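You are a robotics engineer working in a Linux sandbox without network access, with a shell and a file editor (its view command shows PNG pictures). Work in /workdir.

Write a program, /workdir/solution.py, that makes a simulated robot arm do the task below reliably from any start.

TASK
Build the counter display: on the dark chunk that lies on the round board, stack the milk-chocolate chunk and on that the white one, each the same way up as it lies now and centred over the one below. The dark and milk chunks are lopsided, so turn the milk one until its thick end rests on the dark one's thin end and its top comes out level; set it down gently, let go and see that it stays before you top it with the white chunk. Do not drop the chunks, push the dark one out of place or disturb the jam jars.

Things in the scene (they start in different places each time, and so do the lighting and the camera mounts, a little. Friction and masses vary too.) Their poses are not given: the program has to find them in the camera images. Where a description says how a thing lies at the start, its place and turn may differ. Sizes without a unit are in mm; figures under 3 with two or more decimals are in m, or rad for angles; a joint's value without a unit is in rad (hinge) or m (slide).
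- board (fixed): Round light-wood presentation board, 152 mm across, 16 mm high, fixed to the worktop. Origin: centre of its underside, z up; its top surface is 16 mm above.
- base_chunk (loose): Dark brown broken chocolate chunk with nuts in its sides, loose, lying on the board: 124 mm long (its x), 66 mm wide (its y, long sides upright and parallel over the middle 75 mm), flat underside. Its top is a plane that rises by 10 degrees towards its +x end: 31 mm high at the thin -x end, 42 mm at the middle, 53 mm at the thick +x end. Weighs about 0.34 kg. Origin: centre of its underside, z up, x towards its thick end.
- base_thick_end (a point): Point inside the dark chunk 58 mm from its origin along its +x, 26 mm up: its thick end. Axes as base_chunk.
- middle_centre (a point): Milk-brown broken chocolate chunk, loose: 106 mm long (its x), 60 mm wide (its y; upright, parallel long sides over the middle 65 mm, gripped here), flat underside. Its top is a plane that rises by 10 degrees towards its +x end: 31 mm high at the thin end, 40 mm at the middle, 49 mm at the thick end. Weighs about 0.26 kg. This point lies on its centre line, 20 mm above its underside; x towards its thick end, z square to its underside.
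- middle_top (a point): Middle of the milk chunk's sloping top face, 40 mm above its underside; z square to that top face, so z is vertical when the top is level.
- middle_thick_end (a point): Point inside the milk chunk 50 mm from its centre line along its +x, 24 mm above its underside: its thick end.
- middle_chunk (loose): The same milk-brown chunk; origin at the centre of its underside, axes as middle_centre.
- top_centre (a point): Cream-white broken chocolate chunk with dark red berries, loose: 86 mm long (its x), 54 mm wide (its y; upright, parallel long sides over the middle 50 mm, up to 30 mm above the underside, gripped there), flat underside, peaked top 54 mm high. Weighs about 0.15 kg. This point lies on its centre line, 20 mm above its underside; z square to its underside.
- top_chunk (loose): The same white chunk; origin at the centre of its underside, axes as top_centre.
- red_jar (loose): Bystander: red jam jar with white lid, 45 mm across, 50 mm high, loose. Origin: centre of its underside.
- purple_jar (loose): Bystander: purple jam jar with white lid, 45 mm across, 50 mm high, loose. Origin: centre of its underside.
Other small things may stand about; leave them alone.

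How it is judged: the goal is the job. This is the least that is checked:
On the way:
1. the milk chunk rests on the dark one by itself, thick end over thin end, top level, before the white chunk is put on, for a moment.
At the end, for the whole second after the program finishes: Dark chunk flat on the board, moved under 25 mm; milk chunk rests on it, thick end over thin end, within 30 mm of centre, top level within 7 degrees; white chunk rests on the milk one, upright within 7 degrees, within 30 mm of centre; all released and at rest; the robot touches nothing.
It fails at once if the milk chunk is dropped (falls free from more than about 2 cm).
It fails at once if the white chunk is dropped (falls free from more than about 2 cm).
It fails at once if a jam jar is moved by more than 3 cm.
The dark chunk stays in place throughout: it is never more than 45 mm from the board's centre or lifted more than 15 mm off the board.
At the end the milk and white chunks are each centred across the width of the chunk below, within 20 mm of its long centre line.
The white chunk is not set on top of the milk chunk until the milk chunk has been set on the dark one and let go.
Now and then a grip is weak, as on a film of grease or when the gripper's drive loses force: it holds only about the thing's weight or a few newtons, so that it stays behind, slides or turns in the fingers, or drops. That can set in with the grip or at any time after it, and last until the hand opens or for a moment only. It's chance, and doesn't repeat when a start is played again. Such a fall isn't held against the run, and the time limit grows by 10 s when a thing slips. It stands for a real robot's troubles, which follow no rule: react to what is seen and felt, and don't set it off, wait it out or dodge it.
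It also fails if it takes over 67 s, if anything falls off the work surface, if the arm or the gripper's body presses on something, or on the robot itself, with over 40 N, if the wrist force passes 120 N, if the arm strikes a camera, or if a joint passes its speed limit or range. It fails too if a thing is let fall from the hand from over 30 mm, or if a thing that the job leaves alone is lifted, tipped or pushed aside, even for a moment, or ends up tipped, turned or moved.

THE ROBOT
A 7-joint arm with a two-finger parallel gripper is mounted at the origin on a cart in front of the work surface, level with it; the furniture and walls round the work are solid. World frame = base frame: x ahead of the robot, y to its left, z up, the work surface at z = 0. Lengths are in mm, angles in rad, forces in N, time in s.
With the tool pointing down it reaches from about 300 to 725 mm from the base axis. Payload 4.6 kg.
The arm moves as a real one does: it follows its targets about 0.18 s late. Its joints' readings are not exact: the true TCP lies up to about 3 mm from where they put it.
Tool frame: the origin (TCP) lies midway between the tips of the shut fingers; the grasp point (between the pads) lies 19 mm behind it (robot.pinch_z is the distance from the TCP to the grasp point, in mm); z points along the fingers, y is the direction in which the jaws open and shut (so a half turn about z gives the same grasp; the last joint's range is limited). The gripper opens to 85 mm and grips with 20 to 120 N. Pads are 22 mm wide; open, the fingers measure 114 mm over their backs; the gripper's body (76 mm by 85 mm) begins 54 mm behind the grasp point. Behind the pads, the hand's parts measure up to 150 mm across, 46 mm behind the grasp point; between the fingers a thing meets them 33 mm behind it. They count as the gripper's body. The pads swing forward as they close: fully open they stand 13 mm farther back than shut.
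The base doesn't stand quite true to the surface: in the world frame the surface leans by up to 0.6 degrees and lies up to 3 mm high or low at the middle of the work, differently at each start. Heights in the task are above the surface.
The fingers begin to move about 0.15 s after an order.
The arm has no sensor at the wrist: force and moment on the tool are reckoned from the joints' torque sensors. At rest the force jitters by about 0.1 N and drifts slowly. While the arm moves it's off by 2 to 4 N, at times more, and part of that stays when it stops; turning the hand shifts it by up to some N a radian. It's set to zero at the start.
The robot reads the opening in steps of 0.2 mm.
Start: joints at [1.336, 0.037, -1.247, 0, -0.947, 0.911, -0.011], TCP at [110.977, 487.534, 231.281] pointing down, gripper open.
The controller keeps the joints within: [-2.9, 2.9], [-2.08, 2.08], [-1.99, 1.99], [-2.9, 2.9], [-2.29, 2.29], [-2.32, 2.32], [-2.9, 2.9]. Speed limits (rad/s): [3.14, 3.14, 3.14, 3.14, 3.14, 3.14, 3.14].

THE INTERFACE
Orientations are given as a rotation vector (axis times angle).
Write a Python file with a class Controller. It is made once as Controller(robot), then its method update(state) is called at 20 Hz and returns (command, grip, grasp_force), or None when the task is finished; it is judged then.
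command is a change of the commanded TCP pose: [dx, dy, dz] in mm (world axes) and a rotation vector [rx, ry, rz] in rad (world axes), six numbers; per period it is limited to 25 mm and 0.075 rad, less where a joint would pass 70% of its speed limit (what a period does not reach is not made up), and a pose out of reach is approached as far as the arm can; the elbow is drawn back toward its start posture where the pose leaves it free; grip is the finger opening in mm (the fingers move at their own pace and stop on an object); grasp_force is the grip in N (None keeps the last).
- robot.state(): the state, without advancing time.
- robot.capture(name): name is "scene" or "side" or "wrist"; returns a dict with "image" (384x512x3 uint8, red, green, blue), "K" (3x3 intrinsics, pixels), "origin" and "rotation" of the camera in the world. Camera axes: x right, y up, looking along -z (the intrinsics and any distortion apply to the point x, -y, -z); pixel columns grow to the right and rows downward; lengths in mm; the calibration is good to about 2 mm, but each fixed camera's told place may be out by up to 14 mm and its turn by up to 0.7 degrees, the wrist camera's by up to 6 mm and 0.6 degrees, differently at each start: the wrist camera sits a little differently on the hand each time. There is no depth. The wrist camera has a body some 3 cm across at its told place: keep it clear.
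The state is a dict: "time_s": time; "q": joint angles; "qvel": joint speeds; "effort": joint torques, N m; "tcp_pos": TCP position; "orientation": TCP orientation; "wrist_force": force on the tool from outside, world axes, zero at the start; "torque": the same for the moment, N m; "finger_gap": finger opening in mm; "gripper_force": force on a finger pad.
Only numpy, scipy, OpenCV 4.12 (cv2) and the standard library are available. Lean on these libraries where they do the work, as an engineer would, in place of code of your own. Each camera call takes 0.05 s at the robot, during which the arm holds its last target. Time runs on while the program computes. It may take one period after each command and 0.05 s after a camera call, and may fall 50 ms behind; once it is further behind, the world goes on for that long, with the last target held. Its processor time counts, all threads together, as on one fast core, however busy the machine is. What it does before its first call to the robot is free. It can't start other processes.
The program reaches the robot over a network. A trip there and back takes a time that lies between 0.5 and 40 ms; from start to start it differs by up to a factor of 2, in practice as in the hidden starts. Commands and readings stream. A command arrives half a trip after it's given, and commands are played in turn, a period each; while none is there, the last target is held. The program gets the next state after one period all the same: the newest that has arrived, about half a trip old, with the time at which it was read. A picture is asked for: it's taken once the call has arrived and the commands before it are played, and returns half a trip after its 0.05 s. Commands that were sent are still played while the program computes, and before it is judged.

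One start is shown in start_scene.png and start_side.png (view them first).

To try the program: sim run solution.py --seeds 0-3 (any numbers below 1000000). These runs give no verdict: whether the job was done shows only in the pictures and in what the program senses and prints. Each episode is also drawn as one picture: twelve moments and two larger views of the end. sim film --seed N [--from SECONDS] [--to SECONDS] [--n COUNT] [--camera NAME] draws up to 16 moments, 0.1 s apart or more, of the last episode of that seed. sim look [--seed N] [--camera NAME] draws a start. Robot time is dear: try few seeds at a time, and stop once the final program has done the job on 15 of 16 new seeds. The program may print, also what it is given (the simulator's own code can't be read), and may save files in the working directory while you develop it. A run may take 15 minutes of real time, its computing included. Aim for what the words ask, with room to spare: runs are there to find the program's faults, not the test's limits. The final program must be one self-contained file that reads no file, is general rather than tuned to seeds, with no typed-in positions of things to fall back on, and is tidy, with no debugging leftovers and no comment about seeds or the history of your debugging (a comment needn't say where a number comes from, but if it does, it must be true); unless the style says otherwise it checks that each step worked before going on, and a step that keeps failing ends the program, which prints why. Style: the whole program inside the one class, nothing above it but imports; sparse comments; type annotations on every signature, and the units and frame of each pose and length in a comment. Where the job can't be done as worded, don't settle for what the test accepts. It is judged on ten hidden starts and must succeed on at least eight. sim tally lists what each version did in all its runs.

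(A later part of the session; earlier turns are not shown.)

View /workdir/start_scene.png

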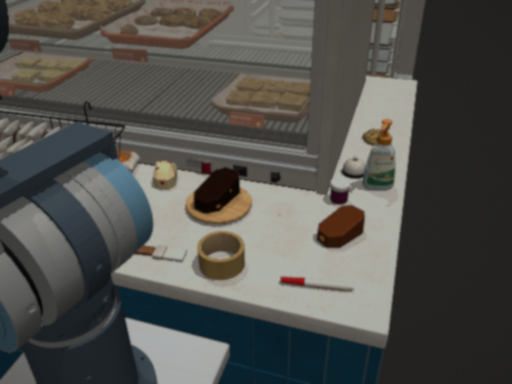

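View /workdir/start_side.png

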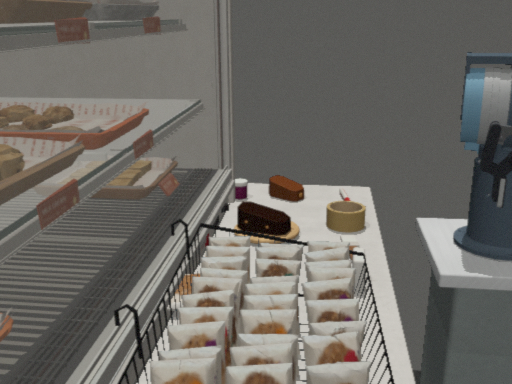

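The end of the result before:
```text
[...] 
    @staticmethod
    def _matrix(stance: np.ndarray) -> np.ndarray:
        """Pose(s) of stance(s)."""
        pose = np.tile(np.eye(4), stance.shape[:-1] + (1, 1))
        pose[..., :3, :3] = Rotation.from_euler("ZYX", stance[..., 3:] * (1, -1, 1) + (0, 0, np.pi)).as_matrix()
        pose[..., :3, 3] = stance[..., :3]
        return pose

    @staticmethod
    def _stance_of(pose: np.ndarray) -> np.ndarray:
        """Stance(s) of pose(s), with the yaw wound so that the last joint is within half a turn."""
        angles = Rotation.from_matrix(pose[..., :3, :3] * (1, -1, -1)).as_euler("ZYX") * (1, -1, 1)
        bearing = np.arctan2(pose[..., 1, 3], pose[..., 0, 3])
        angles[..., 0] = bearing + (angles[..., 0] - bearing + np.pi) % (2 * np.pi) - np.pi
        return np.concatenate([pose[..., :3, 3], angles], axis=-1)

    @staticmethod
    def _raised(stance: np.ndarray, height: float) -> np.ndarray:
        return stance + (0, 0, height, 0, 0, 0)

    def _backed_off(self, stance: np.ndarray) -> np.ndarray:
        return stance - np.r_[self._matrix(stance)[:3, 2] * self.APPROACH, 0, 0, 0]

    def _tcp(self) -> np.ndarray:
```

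```bash
cd /workdir; sed -n 330,900p solution.py
```

```text
    def _tcp(self) -> np.ndarray:
        return self._pose(self.state["tcp_pos"], self.state["orientation"])

    def _shape(self, name: str) -> np.ndarray:
        """Corners of a chunk, mm, in its own frame."""
        outline = np.array(self.OUTLINE[name])
        base = np.c_[outline, np.zeros(8)]
        if name == "white":
            return np.r_[base, base + (0, 0, 30), self.WHITE_ROOF]
        top = self.HEIGHT[name] + outline[:, 0] * np.tan(self.SLOPE)
        return np.r_[base, np.c_[outline, top - 2.5], np.c_[outline - np.sign(outline) * (1.2, 1.8), top]]

    def _top(self, name: str) -> np.ndarray:
        """Pose of the middle of a chunk's sloping top face."""
        return self.chunks[name] @ self._pose((0, 0, self.HEIGHT[name]), (0, -self.SLOPE, 0))

    def _seat(self, name: str) -> np.ndarray:
        """Pose a chunk should end in: weight over the middle of its support, ends swapped."""
        uphill = 6.0 if name == "milk" else 0.0
        return self._top(self.SUPPORT[name]) @ self._pose((uphill, 0, 0), (0, 0, np.pi))

    def _lowest(self, name: str, pose: np.ndarray) -> float:
        return self._apply(pose, self.shapes[name])[:, 2].min()

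    def _skyline(self, without: Optional[str] = None) -> float:
        """Height (mm, world frame) that the hand has to clear on the counter."""
        tops = [self._apply(pose, self.shapes[name])[:, 2].max()
                for name, pose in self.chunks.items() if name != without]
        by_basket = any(pose[1, 3] > self.BASKET_Y - 85 for pose in self.chunks.values())
        return max(tops + [self.BASKET_Z - 10 if by_basket else self.JAR_HEIGHT])

    # ---------------------------------------------------------------- planning

    def _arm(self, stances: np.ndarray) -> tuple[np.ndarray, np.ndarray]:
        """Joint angles, and rim points of the wrist housings (mm, world frame), for N stances."""
        goals, count = self._matrix(stances), len(stances)
        q = np.tile(self.rest_q, (count, 1))
        q[:, 0] = np.arctan2(stances[:, 1], stances[:, 0])
        q[:, 6] = q[:, 0] - stances[:, 3]
        cross = np.cross(np.eye(3), self.AXES[:, None])
        for _ in range(8):
            turn, point = np.tile(np.eye(3), (count, 1, 1)), np.zeros((count, 3))
            frames = []
            for link, skew, angle in zip(self.LINKS, cross, q.T[..., None, None]):
                point = point + turn @ link
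                turn = turn @ (np.eye(3) + np.sin(angle) * skew + (1 - np.cos(angle)) * (skew @ skew))
                frames.append((point, turn))
            point = point + turn @ self.LINKS[7]
            jacobian = np.stack([np.c_[np.cross(frame @ axis, point - origin), frame @ axis]
                                 for (origin, frame), axis in zip(frames, self.AXES)], axis=2)
            twist = Rotation.from_matrix(goals[:, :3, :3] @ np.swapaxes(turn * (-1, -1, 1), 1, 2)).as_rotvec()
            relax = 0.7 * (self.rest_q - q)[..., None]
            error = np.c_[goals[:, :3, 3] - point, twist][..., None] - jacobian @ relax
            across = np.swapaxes(jacobian, 1, 2)
            step = (relax + across @ np.linalg.solve(jacobian @ across + 1e-6 * np.eye(6), error))[..., 0]
            q += step / np.maximum(1, np.abs(step).max(axis=1, keepdims=True) / 0.8)
        ring = np.linspace(0, 2 * np.pi, 12, endpoint=False)
        rims = [frames[joint][0][:, None]
                + np.c_[radius * np.cos(ring), np.full(12, -reach), radius * np.sin(ring)]
                @ np.swapaxes(frames[joint][1], 1, 2) for joint, reach, radius in self.HOUSINGS]
        return q, np.concatenate(rims, axis=1)

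    def _hand_points(self, opening: float) -> np.ndarray:
        """Corners of the fingers, the gripper's body and the camera, mm, tool frame."""
        half, knuckle = opening / 2, 75 - 0.13 * (85 - opening)
        sections = [(11, half + 10, -8), (12, half + 14, -25), (13, half + 17, -42), (15, knuckle - 8, -53),
                    (15, knuckle, -64), (15, knuckle, -90), (38, 43, -73), (38, 43, -150)]
        hand = [(x * i, y * j, z) for x, y, z in sections for i in (-1, 1) for j in (-1, 1)]
        return np.r_[hand, self.camera_on_hand[:3, 3] + 22 * np.r_[np.eye(3), -np.eye(3)]]

    def _clearances(self, stances: np.ndarray, opening: float) -> tuple[np.ndarray, ...]:
        """For N stances: room to the wall and the display case (mm) and to the joint limits (rad)."""
        q, rims = self._arm(stances)
        points = np.concatenate([self._apply(self._matrix(stances), self._hand_points(opening)), rims], axis=1)
        return (points[..., 1].min(axis=1) - self.WALL_Y, self.CASE_X - points[..., 0].max(axis=1),
                (self.LIMITS - np.abs(q)).min(axis=1))

    def _room_to_things(self, stances: np.ndarray, opening: float, without: set[str]) -> np.ndarray:
        """For N stances: room (mm) between the hand and the basket, board, jars and other chunks."""
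        cylinders = [(*jar, self.JAR_RADIUS, self.JAR_HEIGHT) for jar in self.jars]
        cylinders.append((*self.chunks["dark"][:2, 3], self.BOARD_RADIUS + 8, self.BOARD_HEIGHT))
        for name in set(self.chunks) - without:
            reach = self.shapes[name][:, 0].max() - self.WIDTH[name] / 2 + 3
            spine = np.array([(x, 0, self.HEIGHT[name] + 5) for x in (-reach, 0, reach)])
            cylinders += [(x, y, self.WIDTH[name] / 2 + 2, z) for x, y, z in self._apply(self.chunks[name], spine)]
        x, y, z = np.moveaxis(self._apply(self._matrix(stances), self._hand_points(opening)), -1, 0)
        room = [np.maximum(np.hypot(x - cx, y - cy) - radius, z - top) for cx, cy, radius, top in cylinders]
        room.append(np.maximum(self.BASKET_Y - y, z - self.BASKET_Z))
        return np.min(room, axis=(0, 2))

    def _opening(self, name: str, roll: float) -> float:
        return min(85.0, self.WIDTH[name] + 18 + 40 * abs(roll))

    def _risk(self, name: str, stances: np.ndarray, without: set[str]) -> np.ndarray:
        """Cost of N stances; infinite where the arm would hit the wall or a joint limit."""
        opening = self._opening(name, 0.05)
        wall, case, joints = self._clearances(stances, opening)
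        retreat = -self.APPROACH * self._matrix(stances)[:, :3, 2]
        wall, case = wall + np.minimum(retreat[:, 1], 0), case - np.maximum(retreat[:, 0], 0)
        things = np.minimum(self._room_to_things(stances, opening, without),
                            self._room_to_things(stances + np.pad(retreat / 2, ((0, 0), (0, 3))), opening, without))
        shortfall = [(24 - wall) / 4, (8 - case) / 14, (7 - things) / 2.5, (0.2 - joints) / 0.05]
        cost = np.square(np.maximum(shortfall, 0)).sum(axis=0)
        return np.where((wall > 6) & (case > -55) & (things > -8) & (joints > 0.07), cost, np.inf)

    def _plan(self, name: str) -> tuple[np.ndarray, np.ndarray, np.ndarray]:
        """Returns the pick stance, the chunk's goal pose and its pose in the tool frame when held.

        Tilt about the jaw axis keeps the pads flat on the chunk's sides. Roll does not, and is
        used only where the wrist would otherwise meet the wall.
        """
        centre = 4 if name == "milk" else 0  # mm along the chunk, near its centre of mass
        options = np.array([(shift, 0, self.GRIP_HEIGHT + 6 * abs(tilt) + 8 * abs(roll), flip, tilt, roll)
                            for shift in (centre - 8, centre, centre + 8) for flip in (0, np.pi)
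                            for tilt in np.radians(np.arange(-24, 25, 6)) for roll in np.radians(np.arange(-18, 19, 3))])
        grasps = self._matrix(options) @ self._pose((0, 0, self.robot.pinch_z))  # TCP poses, chunk frame
        stack = {name, self.SUPPORT[name], "dark"}
        on_stack = np.linalg.norm((self.chunks[name] - self._seat(name))[:3, 3]) < 35
        picks = self._stance_of(self.chunks[name] @ grasps)
        pick_cost = (self._risk(name, picks, stack if on_stack else {name}) + 0.2 * np.abs(picks[:, 3] - self.stance[3])
                     + np.square((options[:, [0, 4, 5]] - (centre, 0, 0)) / (5, 0.3, 0.09)).sum(axis=1)
                     + 12 * np.abs(options[:, 5]))
        shortlist = np.argsort(pick_cost)[:220]
        grasps, picks, pick_cost = grasps[shortlist], picks[shortlist], pick_cost[shortlist]
        plans = []
        for spin in (0, np.pi) if name == "white" else (0,):
            for lean in np.radians([0, -3, 3, -6, 6]):
                goal = self._seat(name) @ self._pose(turn=(0, 0, spin)) @ self._pose((0, 0, 30 * abs(lean)), (lean, 0, 0))
                places = self._stance_of(goal @ grasps)
                cost = (pick_cost + self._risk(name, places, stack) + 0.3 * np.abs(places[:, 3] - picks[:, 3])
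                        + np.square(lean / 0.025))
                best = cost.argmin()
                plans.append((cost[best], picks[best], goal, np.linalg.inv(grasps[best])))
        cost, *plan = min(plans, key=lambda entry: entry[0])
        if not np.isfinite(cost):
            raise RuntimeError(f"no safe way to grip and place the {name} chunk")
        return tuple(plan)

    def _viewpoints(self, point: np.ndarray) -> np.ndarray:
        """Two stances from which the wrist camera sees a point (mm, world frame) from either side."""
        stances = np.array([(np.clip(point[0] - 85, 390, 480), point[1] + side * 75, max(point[2] + 130, 170),
                             side * 0.25, 0.3, 0) for side in (-1, 1)])
        return self._clear_of_walls(stances[np.argsort(np.abs(stances[:, 3] - self.stance[3]))])

    def _clear_of_walls(self, stances: np.ndarray) -> np.ndarray:
        """Stances moved, as far as needed, off the wall, the display case and the last joint's limit."""
        bearings = np.arctan2(stances[:, 1], stances[:, 0])
        stances[:, 3] = stances[:, 3].clip(bearings - 2.5, bearings + 2.5)
        wall, case, _ = self._clearances(stances, 85)
        return stances + (min(0, case.min() - 5), 1.2 * max(0, 30 - wall.min()), 0, 0, 0, 0)

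    # ---------------------------------------------------------------- motion

    def _step(self, stance: np.ndarray) -> np.ndarray:
        """The command that takes the commanded pose to a stance."""
        old, new = self._matrix(self.stance), self._matrix(stance)
        self.stance = stance
        return np.r_[new[:3, 3] - old[:3, 3], Rotation.from_matrix(new[:3, :3] @ old[:3, :3].T).as_rotvec()]

    def _hold(self, periods: int) -> Steps:
        for _ in range(periods):
            yield np.zeros(6)

    def _move(self, goal: np.ndarray, speed: float = 380.0, abort: Optional[Callable[[], bool]] = None,
              detour: bool = False) -> Steps:
        """Eases to a stance at a peak speed (mm/s); returns False if abort stopped it on the way."""
        knots = np.linspace(0, 1, 13)
        path = self.stance + knots[:, None] * (goal - self.stance)
        if detour:
            wall, case, _ = self._clearances(path, 85)
            for room, margin, axis, push in ((wall, 30, 1, 1.2), (case, 10, 0, -1.0)):
                wanted = np.interp(knots, (0, 1), np.minimum(room[[0, -1]], margin))
                path[:, axis] += push * np.maximum(wanted - room, 0)
        legs = np.diff(path, axis=0)
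        times = np.maximum(np.linalg.norm(legs[:, :3], axis=1) / speed, np.linalg.norm(legs[:, 3:], axis=1) / 1.35)
        times = np.r_[0, np.cumsum(times + 1e-6)]
        curve = PchipInterpolator(times, path)
        cruise = max(2, int(np.ceil(times[-1] / self.PERIOD)))
        pace = np.convolve(np.ones(cruise), np.hanning(9))[1:-1]
        for time in np.cumsum(pace) / pace.sum() * times[-1]:
            yield self._step(curve(time))
            if abort is not None and abort():
                yield from self._halt()
                return False
        return True

    def _halt(self) -> Steps:
        """Takes back the part of the commanded motion that the arm has not yet made."""
        here = self._stance_of(self._tcp())
        for stance in np.linspace(self.stance, here, 6)[1:]:
            yield self._step(stance)

    def _travel(self, goal: np.ndarray, height: float, abort: Optional[Callable[[], bool]] = None) -> Steps:
        """Goes to a stance, crossing the counter with the TCP at least height (mm, world frame) up."""
        start, end = (self._raised(stance, max(0, height - stance[2])) for stance in (self.stance, goal))
        for leg, crossing in ((start, False), (end, True), (goal, False)):
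            if np.abs(leg - self.stance).max() > 1e-3:
                if not (yield from self._move(leg, 380 if crossing else 220, abort, detour=crossing)):
                    return False
        return True

    def _settle(self) -> Steps:
        """Waits for the arm to rest, and makes up any motion that the arm's limits cut short."""
        goal = self.stance
        for _ in range(3):
            yield from self._hold(3)
            for _ in range(12):
                if np.abs(self.state["qvel"]).max() < 0.025:
                    break
                yield from self._hold(1)
            error = np.linalg.inv(self._matrix(goal)) @ self._tcp()
            if np.linalg.norm(error[:3, 3]) < 3 and Rotation.from_matrix(error[:3, :3]).magnitude() < 0.02:
                return
            self.stance = self._stance_of(self._tcp())
            yield from self._move(goal, speed=100)
        raise RuntimeError("the arm does not reach its target")

    def _bump_guard(self) -> Callable[[], bool]:
        """A test, to be called every period, for a sudden change of the force on the hand."""
        forces = []

        def bumped() -> bool:
            forces.append(self.state["wrist_force"])
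            return bool(np.linalg.norm(forces[-1] - forces[-4:][0]) > 14)
        return bumped

    def _wait_for_fingers(self) -> Steps:
        gaps = []
        while len(gaps) < 7 or (np.ptp(gaps[-3:]) > 0.3 and len(gaps) < 40):
            yield from self._hold(1)
            gaps.append(self.state["finger_gap"])

    def _tour(self, stances: Any) -> Steps:
        views = []
        for stance in np.array(stances, float):
            yield from self._travel(stance, self._skyline() + 25)
            yield from self._settle()
            views.append(self._look())
        return views

    # ---------------------------------------------------------------- vision

    def _told_pose(self, shot: dict) -> np.ndarray:
        """Camera pose with x right, y down and z along the view."""
        return self._pose(shot["origin"], shot["rotation"]) * (1, -1, -1, 1)

    def _project(self, view: dict, points: np.ndarray) -> np.ndarray:
        """Pixels of points (mm, world frame)."""
        rays = self._apply(np.linalg.inv(view["pose"] @ self.mount), points) @ view["K"].T
        return (rays[..., :2] / np.maximum(rays[..., 2:], 10)).astype(np.float32)

    def _silhouette(self, view: dict, points: np.ndarray, grow: int = 0) -> np.ndarray:
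        hull = cv2.convexHull(self._project(view, points)).round().astype(np.int32)
< truncated lines 254-318 >
...w["berry"], "milk": view["cocoa"], "dark": view["brown"]}[name] * 1.0
        if name == "white":
            colour[self._silhouette(view, self._board_rim()) & view["cream"]] = 0.5
        upper = foot = view["free"]
        eye = view["pose"][:3, 3]
        for other, other_pose in self.chunks.items():
            if other == name:
                continue
            outline = self._silhouette(view, self._apply(other_pose, self.shapes[other]), 3)
            if np.linalg.norm(other_pose[:3, 3] - eye) < np.linalg.norm(pose[:3, 3] - eye) - 10:
                upper, foot = upper & ~outline, foot & ~outline
            elif name == "white":
                colour[self._silhouette(view, self._apply(other_pose, self.shapes[other])) & view["cream"]] = 1
            elif other != "white":
                # From afar, the shaded sides of the two brown chunks look alike.
                milkiness = np.clip(0.5 + (view["warmth"][outline] - 0.08) / 0.3, 0, 1)
                colour[outline] *= milkiness if name == "milk" else 1 - milkiness
                foot = foot if view["close"] else foot & ~outline
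        return np.dstack([colour, upper, foot]).astype(np.float32)

    def _board_rim(self) -> np.ndarray:
        """Points (mm, world frame) round the board, which lies about centred under the dark chunk."""
        angles = np.linspace(0, 2 * np.pi, 16)
        return self.chunks["dark"][:3, 3] + (self.BOARD_RADIUS + 15) * np.c_[np.cos(angles), np.sin(angles), 0 * angles]

    def _edges(self, name: str, pose: np.ndarray, view: dict, masks: np.ndarray,
               reach: int) -> tuple[np.ndarray, ...]:
        """Seeks the chunk's edge within reach (pixels) of points along its predicted silhouette.

        Returns the visible points (mm, chunk frame), their outward normals and predicted pixels,
        and the distance to the edge along each normal (pixels; nan where there is none).
        """
        shape = self.shapes[name]
        corners = self._project(view, self._apply(pose, shape)).clip(-999, 999)
        first = cv2.convexHull(corners, returnPoints=False)[:, 0]
        second = np.roll(first, -1)
        sides = corners[second] - corners[first]
        lengths = np.linalg.norm(sides, axis=1) + 1e-6
        ends = np.cumsum(lengths)
        along = np.linspace(0, ends[-1], 60, endpoint=False)
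        side = np.searchsorted(ends, along, side="right")
        share = (1 - (ends[side] - along) / lengths[side])[:, None]
        points = shape[first[side]] * (1 - share) + shape[second[side]] * share
        normals = (sides[:, ::-1] * (1, -1) / lengths[:, None])[side]
        world = self._apply(pose, points)
        pixels = self._project(view, world)

        offsets = np.arange(-reach - 4, reach + 5)
        lines = (pixels[:, None] + normals[:, None] * offsets[:, None]).astype(np.float32)
        colour, upper, foot = np.moveaxis(self._sample(masks, lines), 2, 0)
        visible = np.where(points[:, 2:] > 25, upper, foot)[:, reach:-reach].min(axis=1) > 0.99
        visible &= self._in_sight(view, world)
        change = np.diff(self._sample(view["image"], lines), axis=1)
        change = np.square(change - 0.75 * change.mean(axis=2, keepdims=True)).sum(axis=2) + 1e-6
        # The edge is the sharpest change among the places where the chunk's colour may end.
        border = np.cumsum(colour - 0.5, axis=1)[:, :-1]
        likely = border > border.max(axis=1, keepdims=True) - 1.1
        likely[:, :2] = likely[:, -2:] = False
        strength = likely * change * np.exp(-np.square(1.5 * (offsets[:-1] + 0.5) / reach))
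        found = likely[:, 3:-3].any(axis=1)
        peak = strength.argmax(axis=1).clip(1, len(offsets) - 3)[:, None] + np.arange(-1, 2)
        distance = np.average(offsets[peak] + 0.5, weights=np.take_along_axis(change, peak, 1), axis=1)
        return points[visible], normals[visible], pixels[visible], np.where(found, distance, np.nan)[visible]

    def _fit(self, views: list[dict], guesses: dict[str, np.ndarray], spread: np.ndarray,
             reaches: tuple[int, ...] = (14, 8, 4), calibrate: bool = False) -> dict[str, np.ndarray]:
        """Chunk poses whose silhouettes best fit the views; with calibrate, the camera mount too."""
        masks = {name: [self._masks(name, pose, view) for view in views] for name, pose in guesses.items()}
        spreads = np.concatenate([spread] * len(guesses) + [self.MOUNT] * calibrate)

        def unpack(x: np.ndarray) -> tuple[dict[str, np.ndarray], np.ndarray]:
            moves = [self._pose(move[:3], move[3:]) for move in (x * spreads).reshape(-1, 6)]
            return ({name: guess @ move for (name, guess), move in zip(guesses.items(), moves)},
                    moves[-1] if calibrate else self.mount)

        def residuals(x: np.ndarray) -> np.ndarray:
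            poses, mount = unpack(x)
            lens = views[0]["K"] @ np.linalg.inv(mount)[:3]
            errors = [x]
            for name, to_camera, points, normals, targets in matches:
                projection = lens @ to_camera @ poses[name]
                rays = points @ projection[:, :3].T + projection[:, 3]
                errors.append(0.7 * np.arcsinh((rays[:, :2] / rays[:, 2:] * normals).sum(axis=1) - targets))
            return np.concatenate(errors)

        x, poses = np.zeros(len(spreads)), guesses
        for reach in reaches:
            matches = []
            for name, pose in poses.items():
                for view, mask in zip(views, masks[name]):
                    points, normals, pixels, distance = self._edges(name, pose, view, mask, reach)
                    good = np.isfinite(distance)
                    if good.sum() > 3:
                        targets = (pixels * normals).sum(axis=1) + distance
                        matches.append((name, np.linalg.inv(view["pose"]), points[good], normals[good], targets[good]))
            x = least_squares(residuals, x, ftol=3e-3, max_nfev=8).x
            poses, self.mount = unpack(x)
        return poses

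    def _locate_at_start(self, views: list[dict]) -> None:
        """Finds the chunks lying flat, and calibrates the wrist camera's mount on them.

        Thick ends are told reliably only once the mount is calibrated, hence the two rounds.
        """
        self.chunks = {}
        for names in (("dark", "milk"), ("dark", "milk", "white")):
            for name in names:
                plane = self._pose((0, 0, self.BOARD_HEIGHT if name == "dark" else 0))
                self.chunks[name] = self._search(name, views, plane, self.FLAT, calibrate=not self.chunks)
            self.chunks = self._fit(views, self.chunks, self.FLAT, (8, 5, 4), calibrate=True)

    def _locate_again(self, missing: str, views: list[dict]) -> None:
        """Finds a chunk that has gone astray, and any other that it has knocked."""
        self._find(missing, views)
        for name in self.OUTLINE:
            match, count = self._match(name, self.chunks[name], views)
            if name == missing or count < 40 or match > 0.7:
                continue
            if name == "dark":
                self.chunks.update(self._fit(views, {name: self.chunks[name]}, self.FLAT))
            else:
                self._find(name, views)

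    def _find(self, name: str, views: list[dict]) -> None:
        """Seeks a loose chunk near its last pose, on its seat, on its support and on the counter."""
        poses = [self._refit(name, guess, views) for guess in (self.chunks[name], self._seat(name))]
        if max(self._match(name, pose, views)[0] for pose in poses) < 0.75:
            poses += [self._refit(name, self._search(name, views, plane, self.FREE), views)
                      for plane in (np.eye(4), self._top(self.SUPPORT[name]))]
        self.chunks[name] = max(poses, key=lambda pose: self._match(name, pose, views)[0])

    def _refit(self, name: str, guess: np.ndarray, views: list[dict]) -> np.ndarray:
        """Fits a chunk near a guess, preferring that it lies flat on its support or on the counter."""
        poses = [self._fit(views, {name: guess}, self.FREE)[name]]
        scores = [self._match(name, poses[0], views)[0] - 0.1]
        for plane in (self._top(self.SUPPORT[name]), np.eye(4)):
            for local in np.linalg.inv(plane) @ np.array([guess, poses[0]]):
                if abs(local[2, 3]) < 9 and local[2, 2] > np.cos(np.radians(9)):
                    flat = plane @ self._pose(local[:3, 3] * (1, 1, 0), (0, 0, np.arctan2(local[1, 0], local[0, 0])))
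                    poses.append(self._fit(views, {name: flat}, self.FLAT, (8, 4))[name])
                    scores.append(self._match(name, poses[-1], views)[0])
        return poses[np.argmax(scores)]

    def _match(self, name: str, pose: np.ndarray, views: list[dict]) -> tuple[float, int]:
        """How well the visible silhouette lies on edges (0 to 1), and how many of its points show."""
        distance = np.concatenate([self._edges(name, pose, view, self._masks(name, pose, view), 5)[3]
                                   for view in views])
        return np.nansum(np.exp(-np.square(distance / 2))) / max(len(distance), 30), len(distance)

    def _is_clear(self, name: str, views: list[dict]) -> bool:
        match, count = self._match(name, self.chunks[name], views)
        return match > 0.72 and count > 55

    def _top_view(self, views: list[dict], key: str, grid: np.ndarray) -> np.ndarray:
        """Share of the views in which each grid point (mm, world frame) has a colour."""
        votes, count = 0.025, 0.1
        for view in views:
            pixels = self._project(view, grid)
            visible = self._sample(view["free"], pixels) * self._in_sight(view, grid)
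            votes, count = votes + visible * self._sample(view[key], pixels), count + visible
        return (votes / count).astype(np.float32)

    def _search(self, name: str, views: list[dict], plane: np.ndarray, spread: np.ndarray,
                calibrate: bool = False) -> np.ndarray:
        """The likeliest pose of a chunk lying on the xy plane of the pose plane."""
        cell = 4.0  # mm
        on_chunk = plane[2, 3] > self.BOARD_HEIGHT
        bounds = ((-100, 100),) * 2 if on_chunk else ((self.COUNTER_X, self.CASE_X + 70), (self.WALL_Y, self.BASKET_Y + 20))
        x, y = np.meshgrid(*(np.arange(low, high, cell) for low, high in bounds))
        grid = self._apply(plane, np.dstack([x, y, np.full_like(x, 25)]))
        inside = around = self._top_view(views, name, grid)
        if name != "white" and not on_chunk:
            around = self._top_view(views, "brown", grid)
            inside = (inside + around) / 2
            around += self._top_view(views, "wood", grid) * (-1 if name == "dark" else 0.2)
        elif not on_chunk:
            inside = 0.7 * inside + 0.3 * self._top_view(views, "cream", grid)
        yaws = np.arange(12) * np.pi / 12
        scores = []
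        for yaw in yaws:
            outline = self._apply(self._pose(turn=(0, 0, yaw)), self.shapes[name][:8])[:, :2]
            body = cv2.fillConvexPoly(np.zeros((45, 45), np.uint8), (outline / cell + 22).round().astype(np.int32), 1)
            ring = cv2.dilate(body, np.ones((9, 9))) - body
            scores.append(cv2.filter2D(inside, -1, body / body.sum()) - cv2.filter2D(around, -1, ring / ring.sum()))
        turn, row, column = np.unravel_index(np.argmax(scores), np.shape(scores))

        # The white chunk's outline is nearly round, so it needs more starting turns, and its berries.
        results = []
        for yaw in yaws[turn] + np.linspace(0, 2 * np.pi, 10 if name == "white" else 2, endpoint=False):
            guess = plane @ self._pose((x[row, column], y[row, column], 0), (0, 0, yaw))
            pose = self._fit(views, {name: guess}, spread, (18, 10, 5), calibrate)[name]
            score = self._match(name, pose, views)[0] + (self._berry_match(pose, views) / 2 if name == "white" else 0)
            results.append((score, pose, self.mount))
        _, pose, self.mount = max(results, key=lambda result: result[0])
        return pose

    def _berry_match(self, pose: np.ndarray, views: list[dict]) -> float:
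        """How well the berries seen on the white chunk agree with a pose (0 to 1)."""
        misses = [np.linalg.norm(self._project(view, self._apply(pose, self.BERRIES)) - spot, axis=1).min()
                  for view in views for spot in view["spots"]]
        misses = np.array([miss for miss in misses if miss < 70])
        return np.exp(-np.square(misses / 5)).sum() / (len(misses) + 1)

    def _find_jars(self, views: list[dict]) -> list[np.ndarray]:
        """Jar centres (x, y; mm, world frame), one for each sighting of jam below a lid."""
        jars = []
        for view in views:
            jam = view["jam"] & view["free"]
            for name, pose in self.chunks.items():
                jam &= ~self._silhouette(view, self._apply(pose, self.shapes[name]), 4)
            jam = cv2.morphologyEx(jam.astype(np.uint8), cv2.MORPH_OPEN, np.ones((3, 3)))
            camera = view["pose"] @ self.mount
            for centre in self._blobs(jam, 50):
                ray = camera[:3, :3] @ np.linalg.solve(view["K"], (*centre, 1))
                near_side = camera[:2, 3] + ray[:2] * (20 - camera[2, 3]) / ray[2]
                jars.append(near_side + 0.7 * self.JAR_RADIUS * ray[:2] / np.linalg.norm(ray[:2]))
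        return jars

    def _look_between_fingers(self) -> dict:
        """A wrist picture of a chunk in the hand, which only the gripper's body can hide."""
        view = self._look()
        view["free"][:-62], view["free"][-62:], view["close"] = True, False, True
        return view

    def _track(self, name: str) -> np.ndarray:
        """Follows a resting chunk between the fingers; returns its position (mm, world frame)."""
        self.chunks.update(self._fit([self._look_between_fingers()], {name: self.chunks[name]}, self.SLIDING, (16, 6)))
        return self.chunks[name][:3, 3]

    def _in_hand(self, name: str, held: np.ndarray) -> np.ndarray:
        """The held chunk's pose in the tool frame, given the expected one, which stands if none fits."""
        view = self._look_between_fingers()
        best, seen = 0.5, held
        for sag, pitch in ((0, 0), (15, 0), (8, -0.45), (8, 0.45)):
            guess = view["tool"] @ held @ self._pose((0, 0, 25 - sag), (0, pitch, 0)) @ self._pose((0, 0, -25))
            pose = self._fit([view], {name: guess}, self.HELD, (30, 16, 8, 5))[name]
            match = self._match(name, pose, [view])[0]
            if match > best:
                best, seen = match + 0.1, np.linalg.inv(view["tool"]) @ pose
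            if best > 0.8:
                break
        # Seen end-on, a few degrees of pitch are within the fit's own error.
        pitch = np.arcsin((np.linalg.inv(held) @ seen)[0, 2])
        if abs(pitch) < np.radians(5):
            seen = seen @ self._pose((0, 0, 20), (0, -pitch, 0)) @ self._pose((0, 0, -20))
        return seen
```

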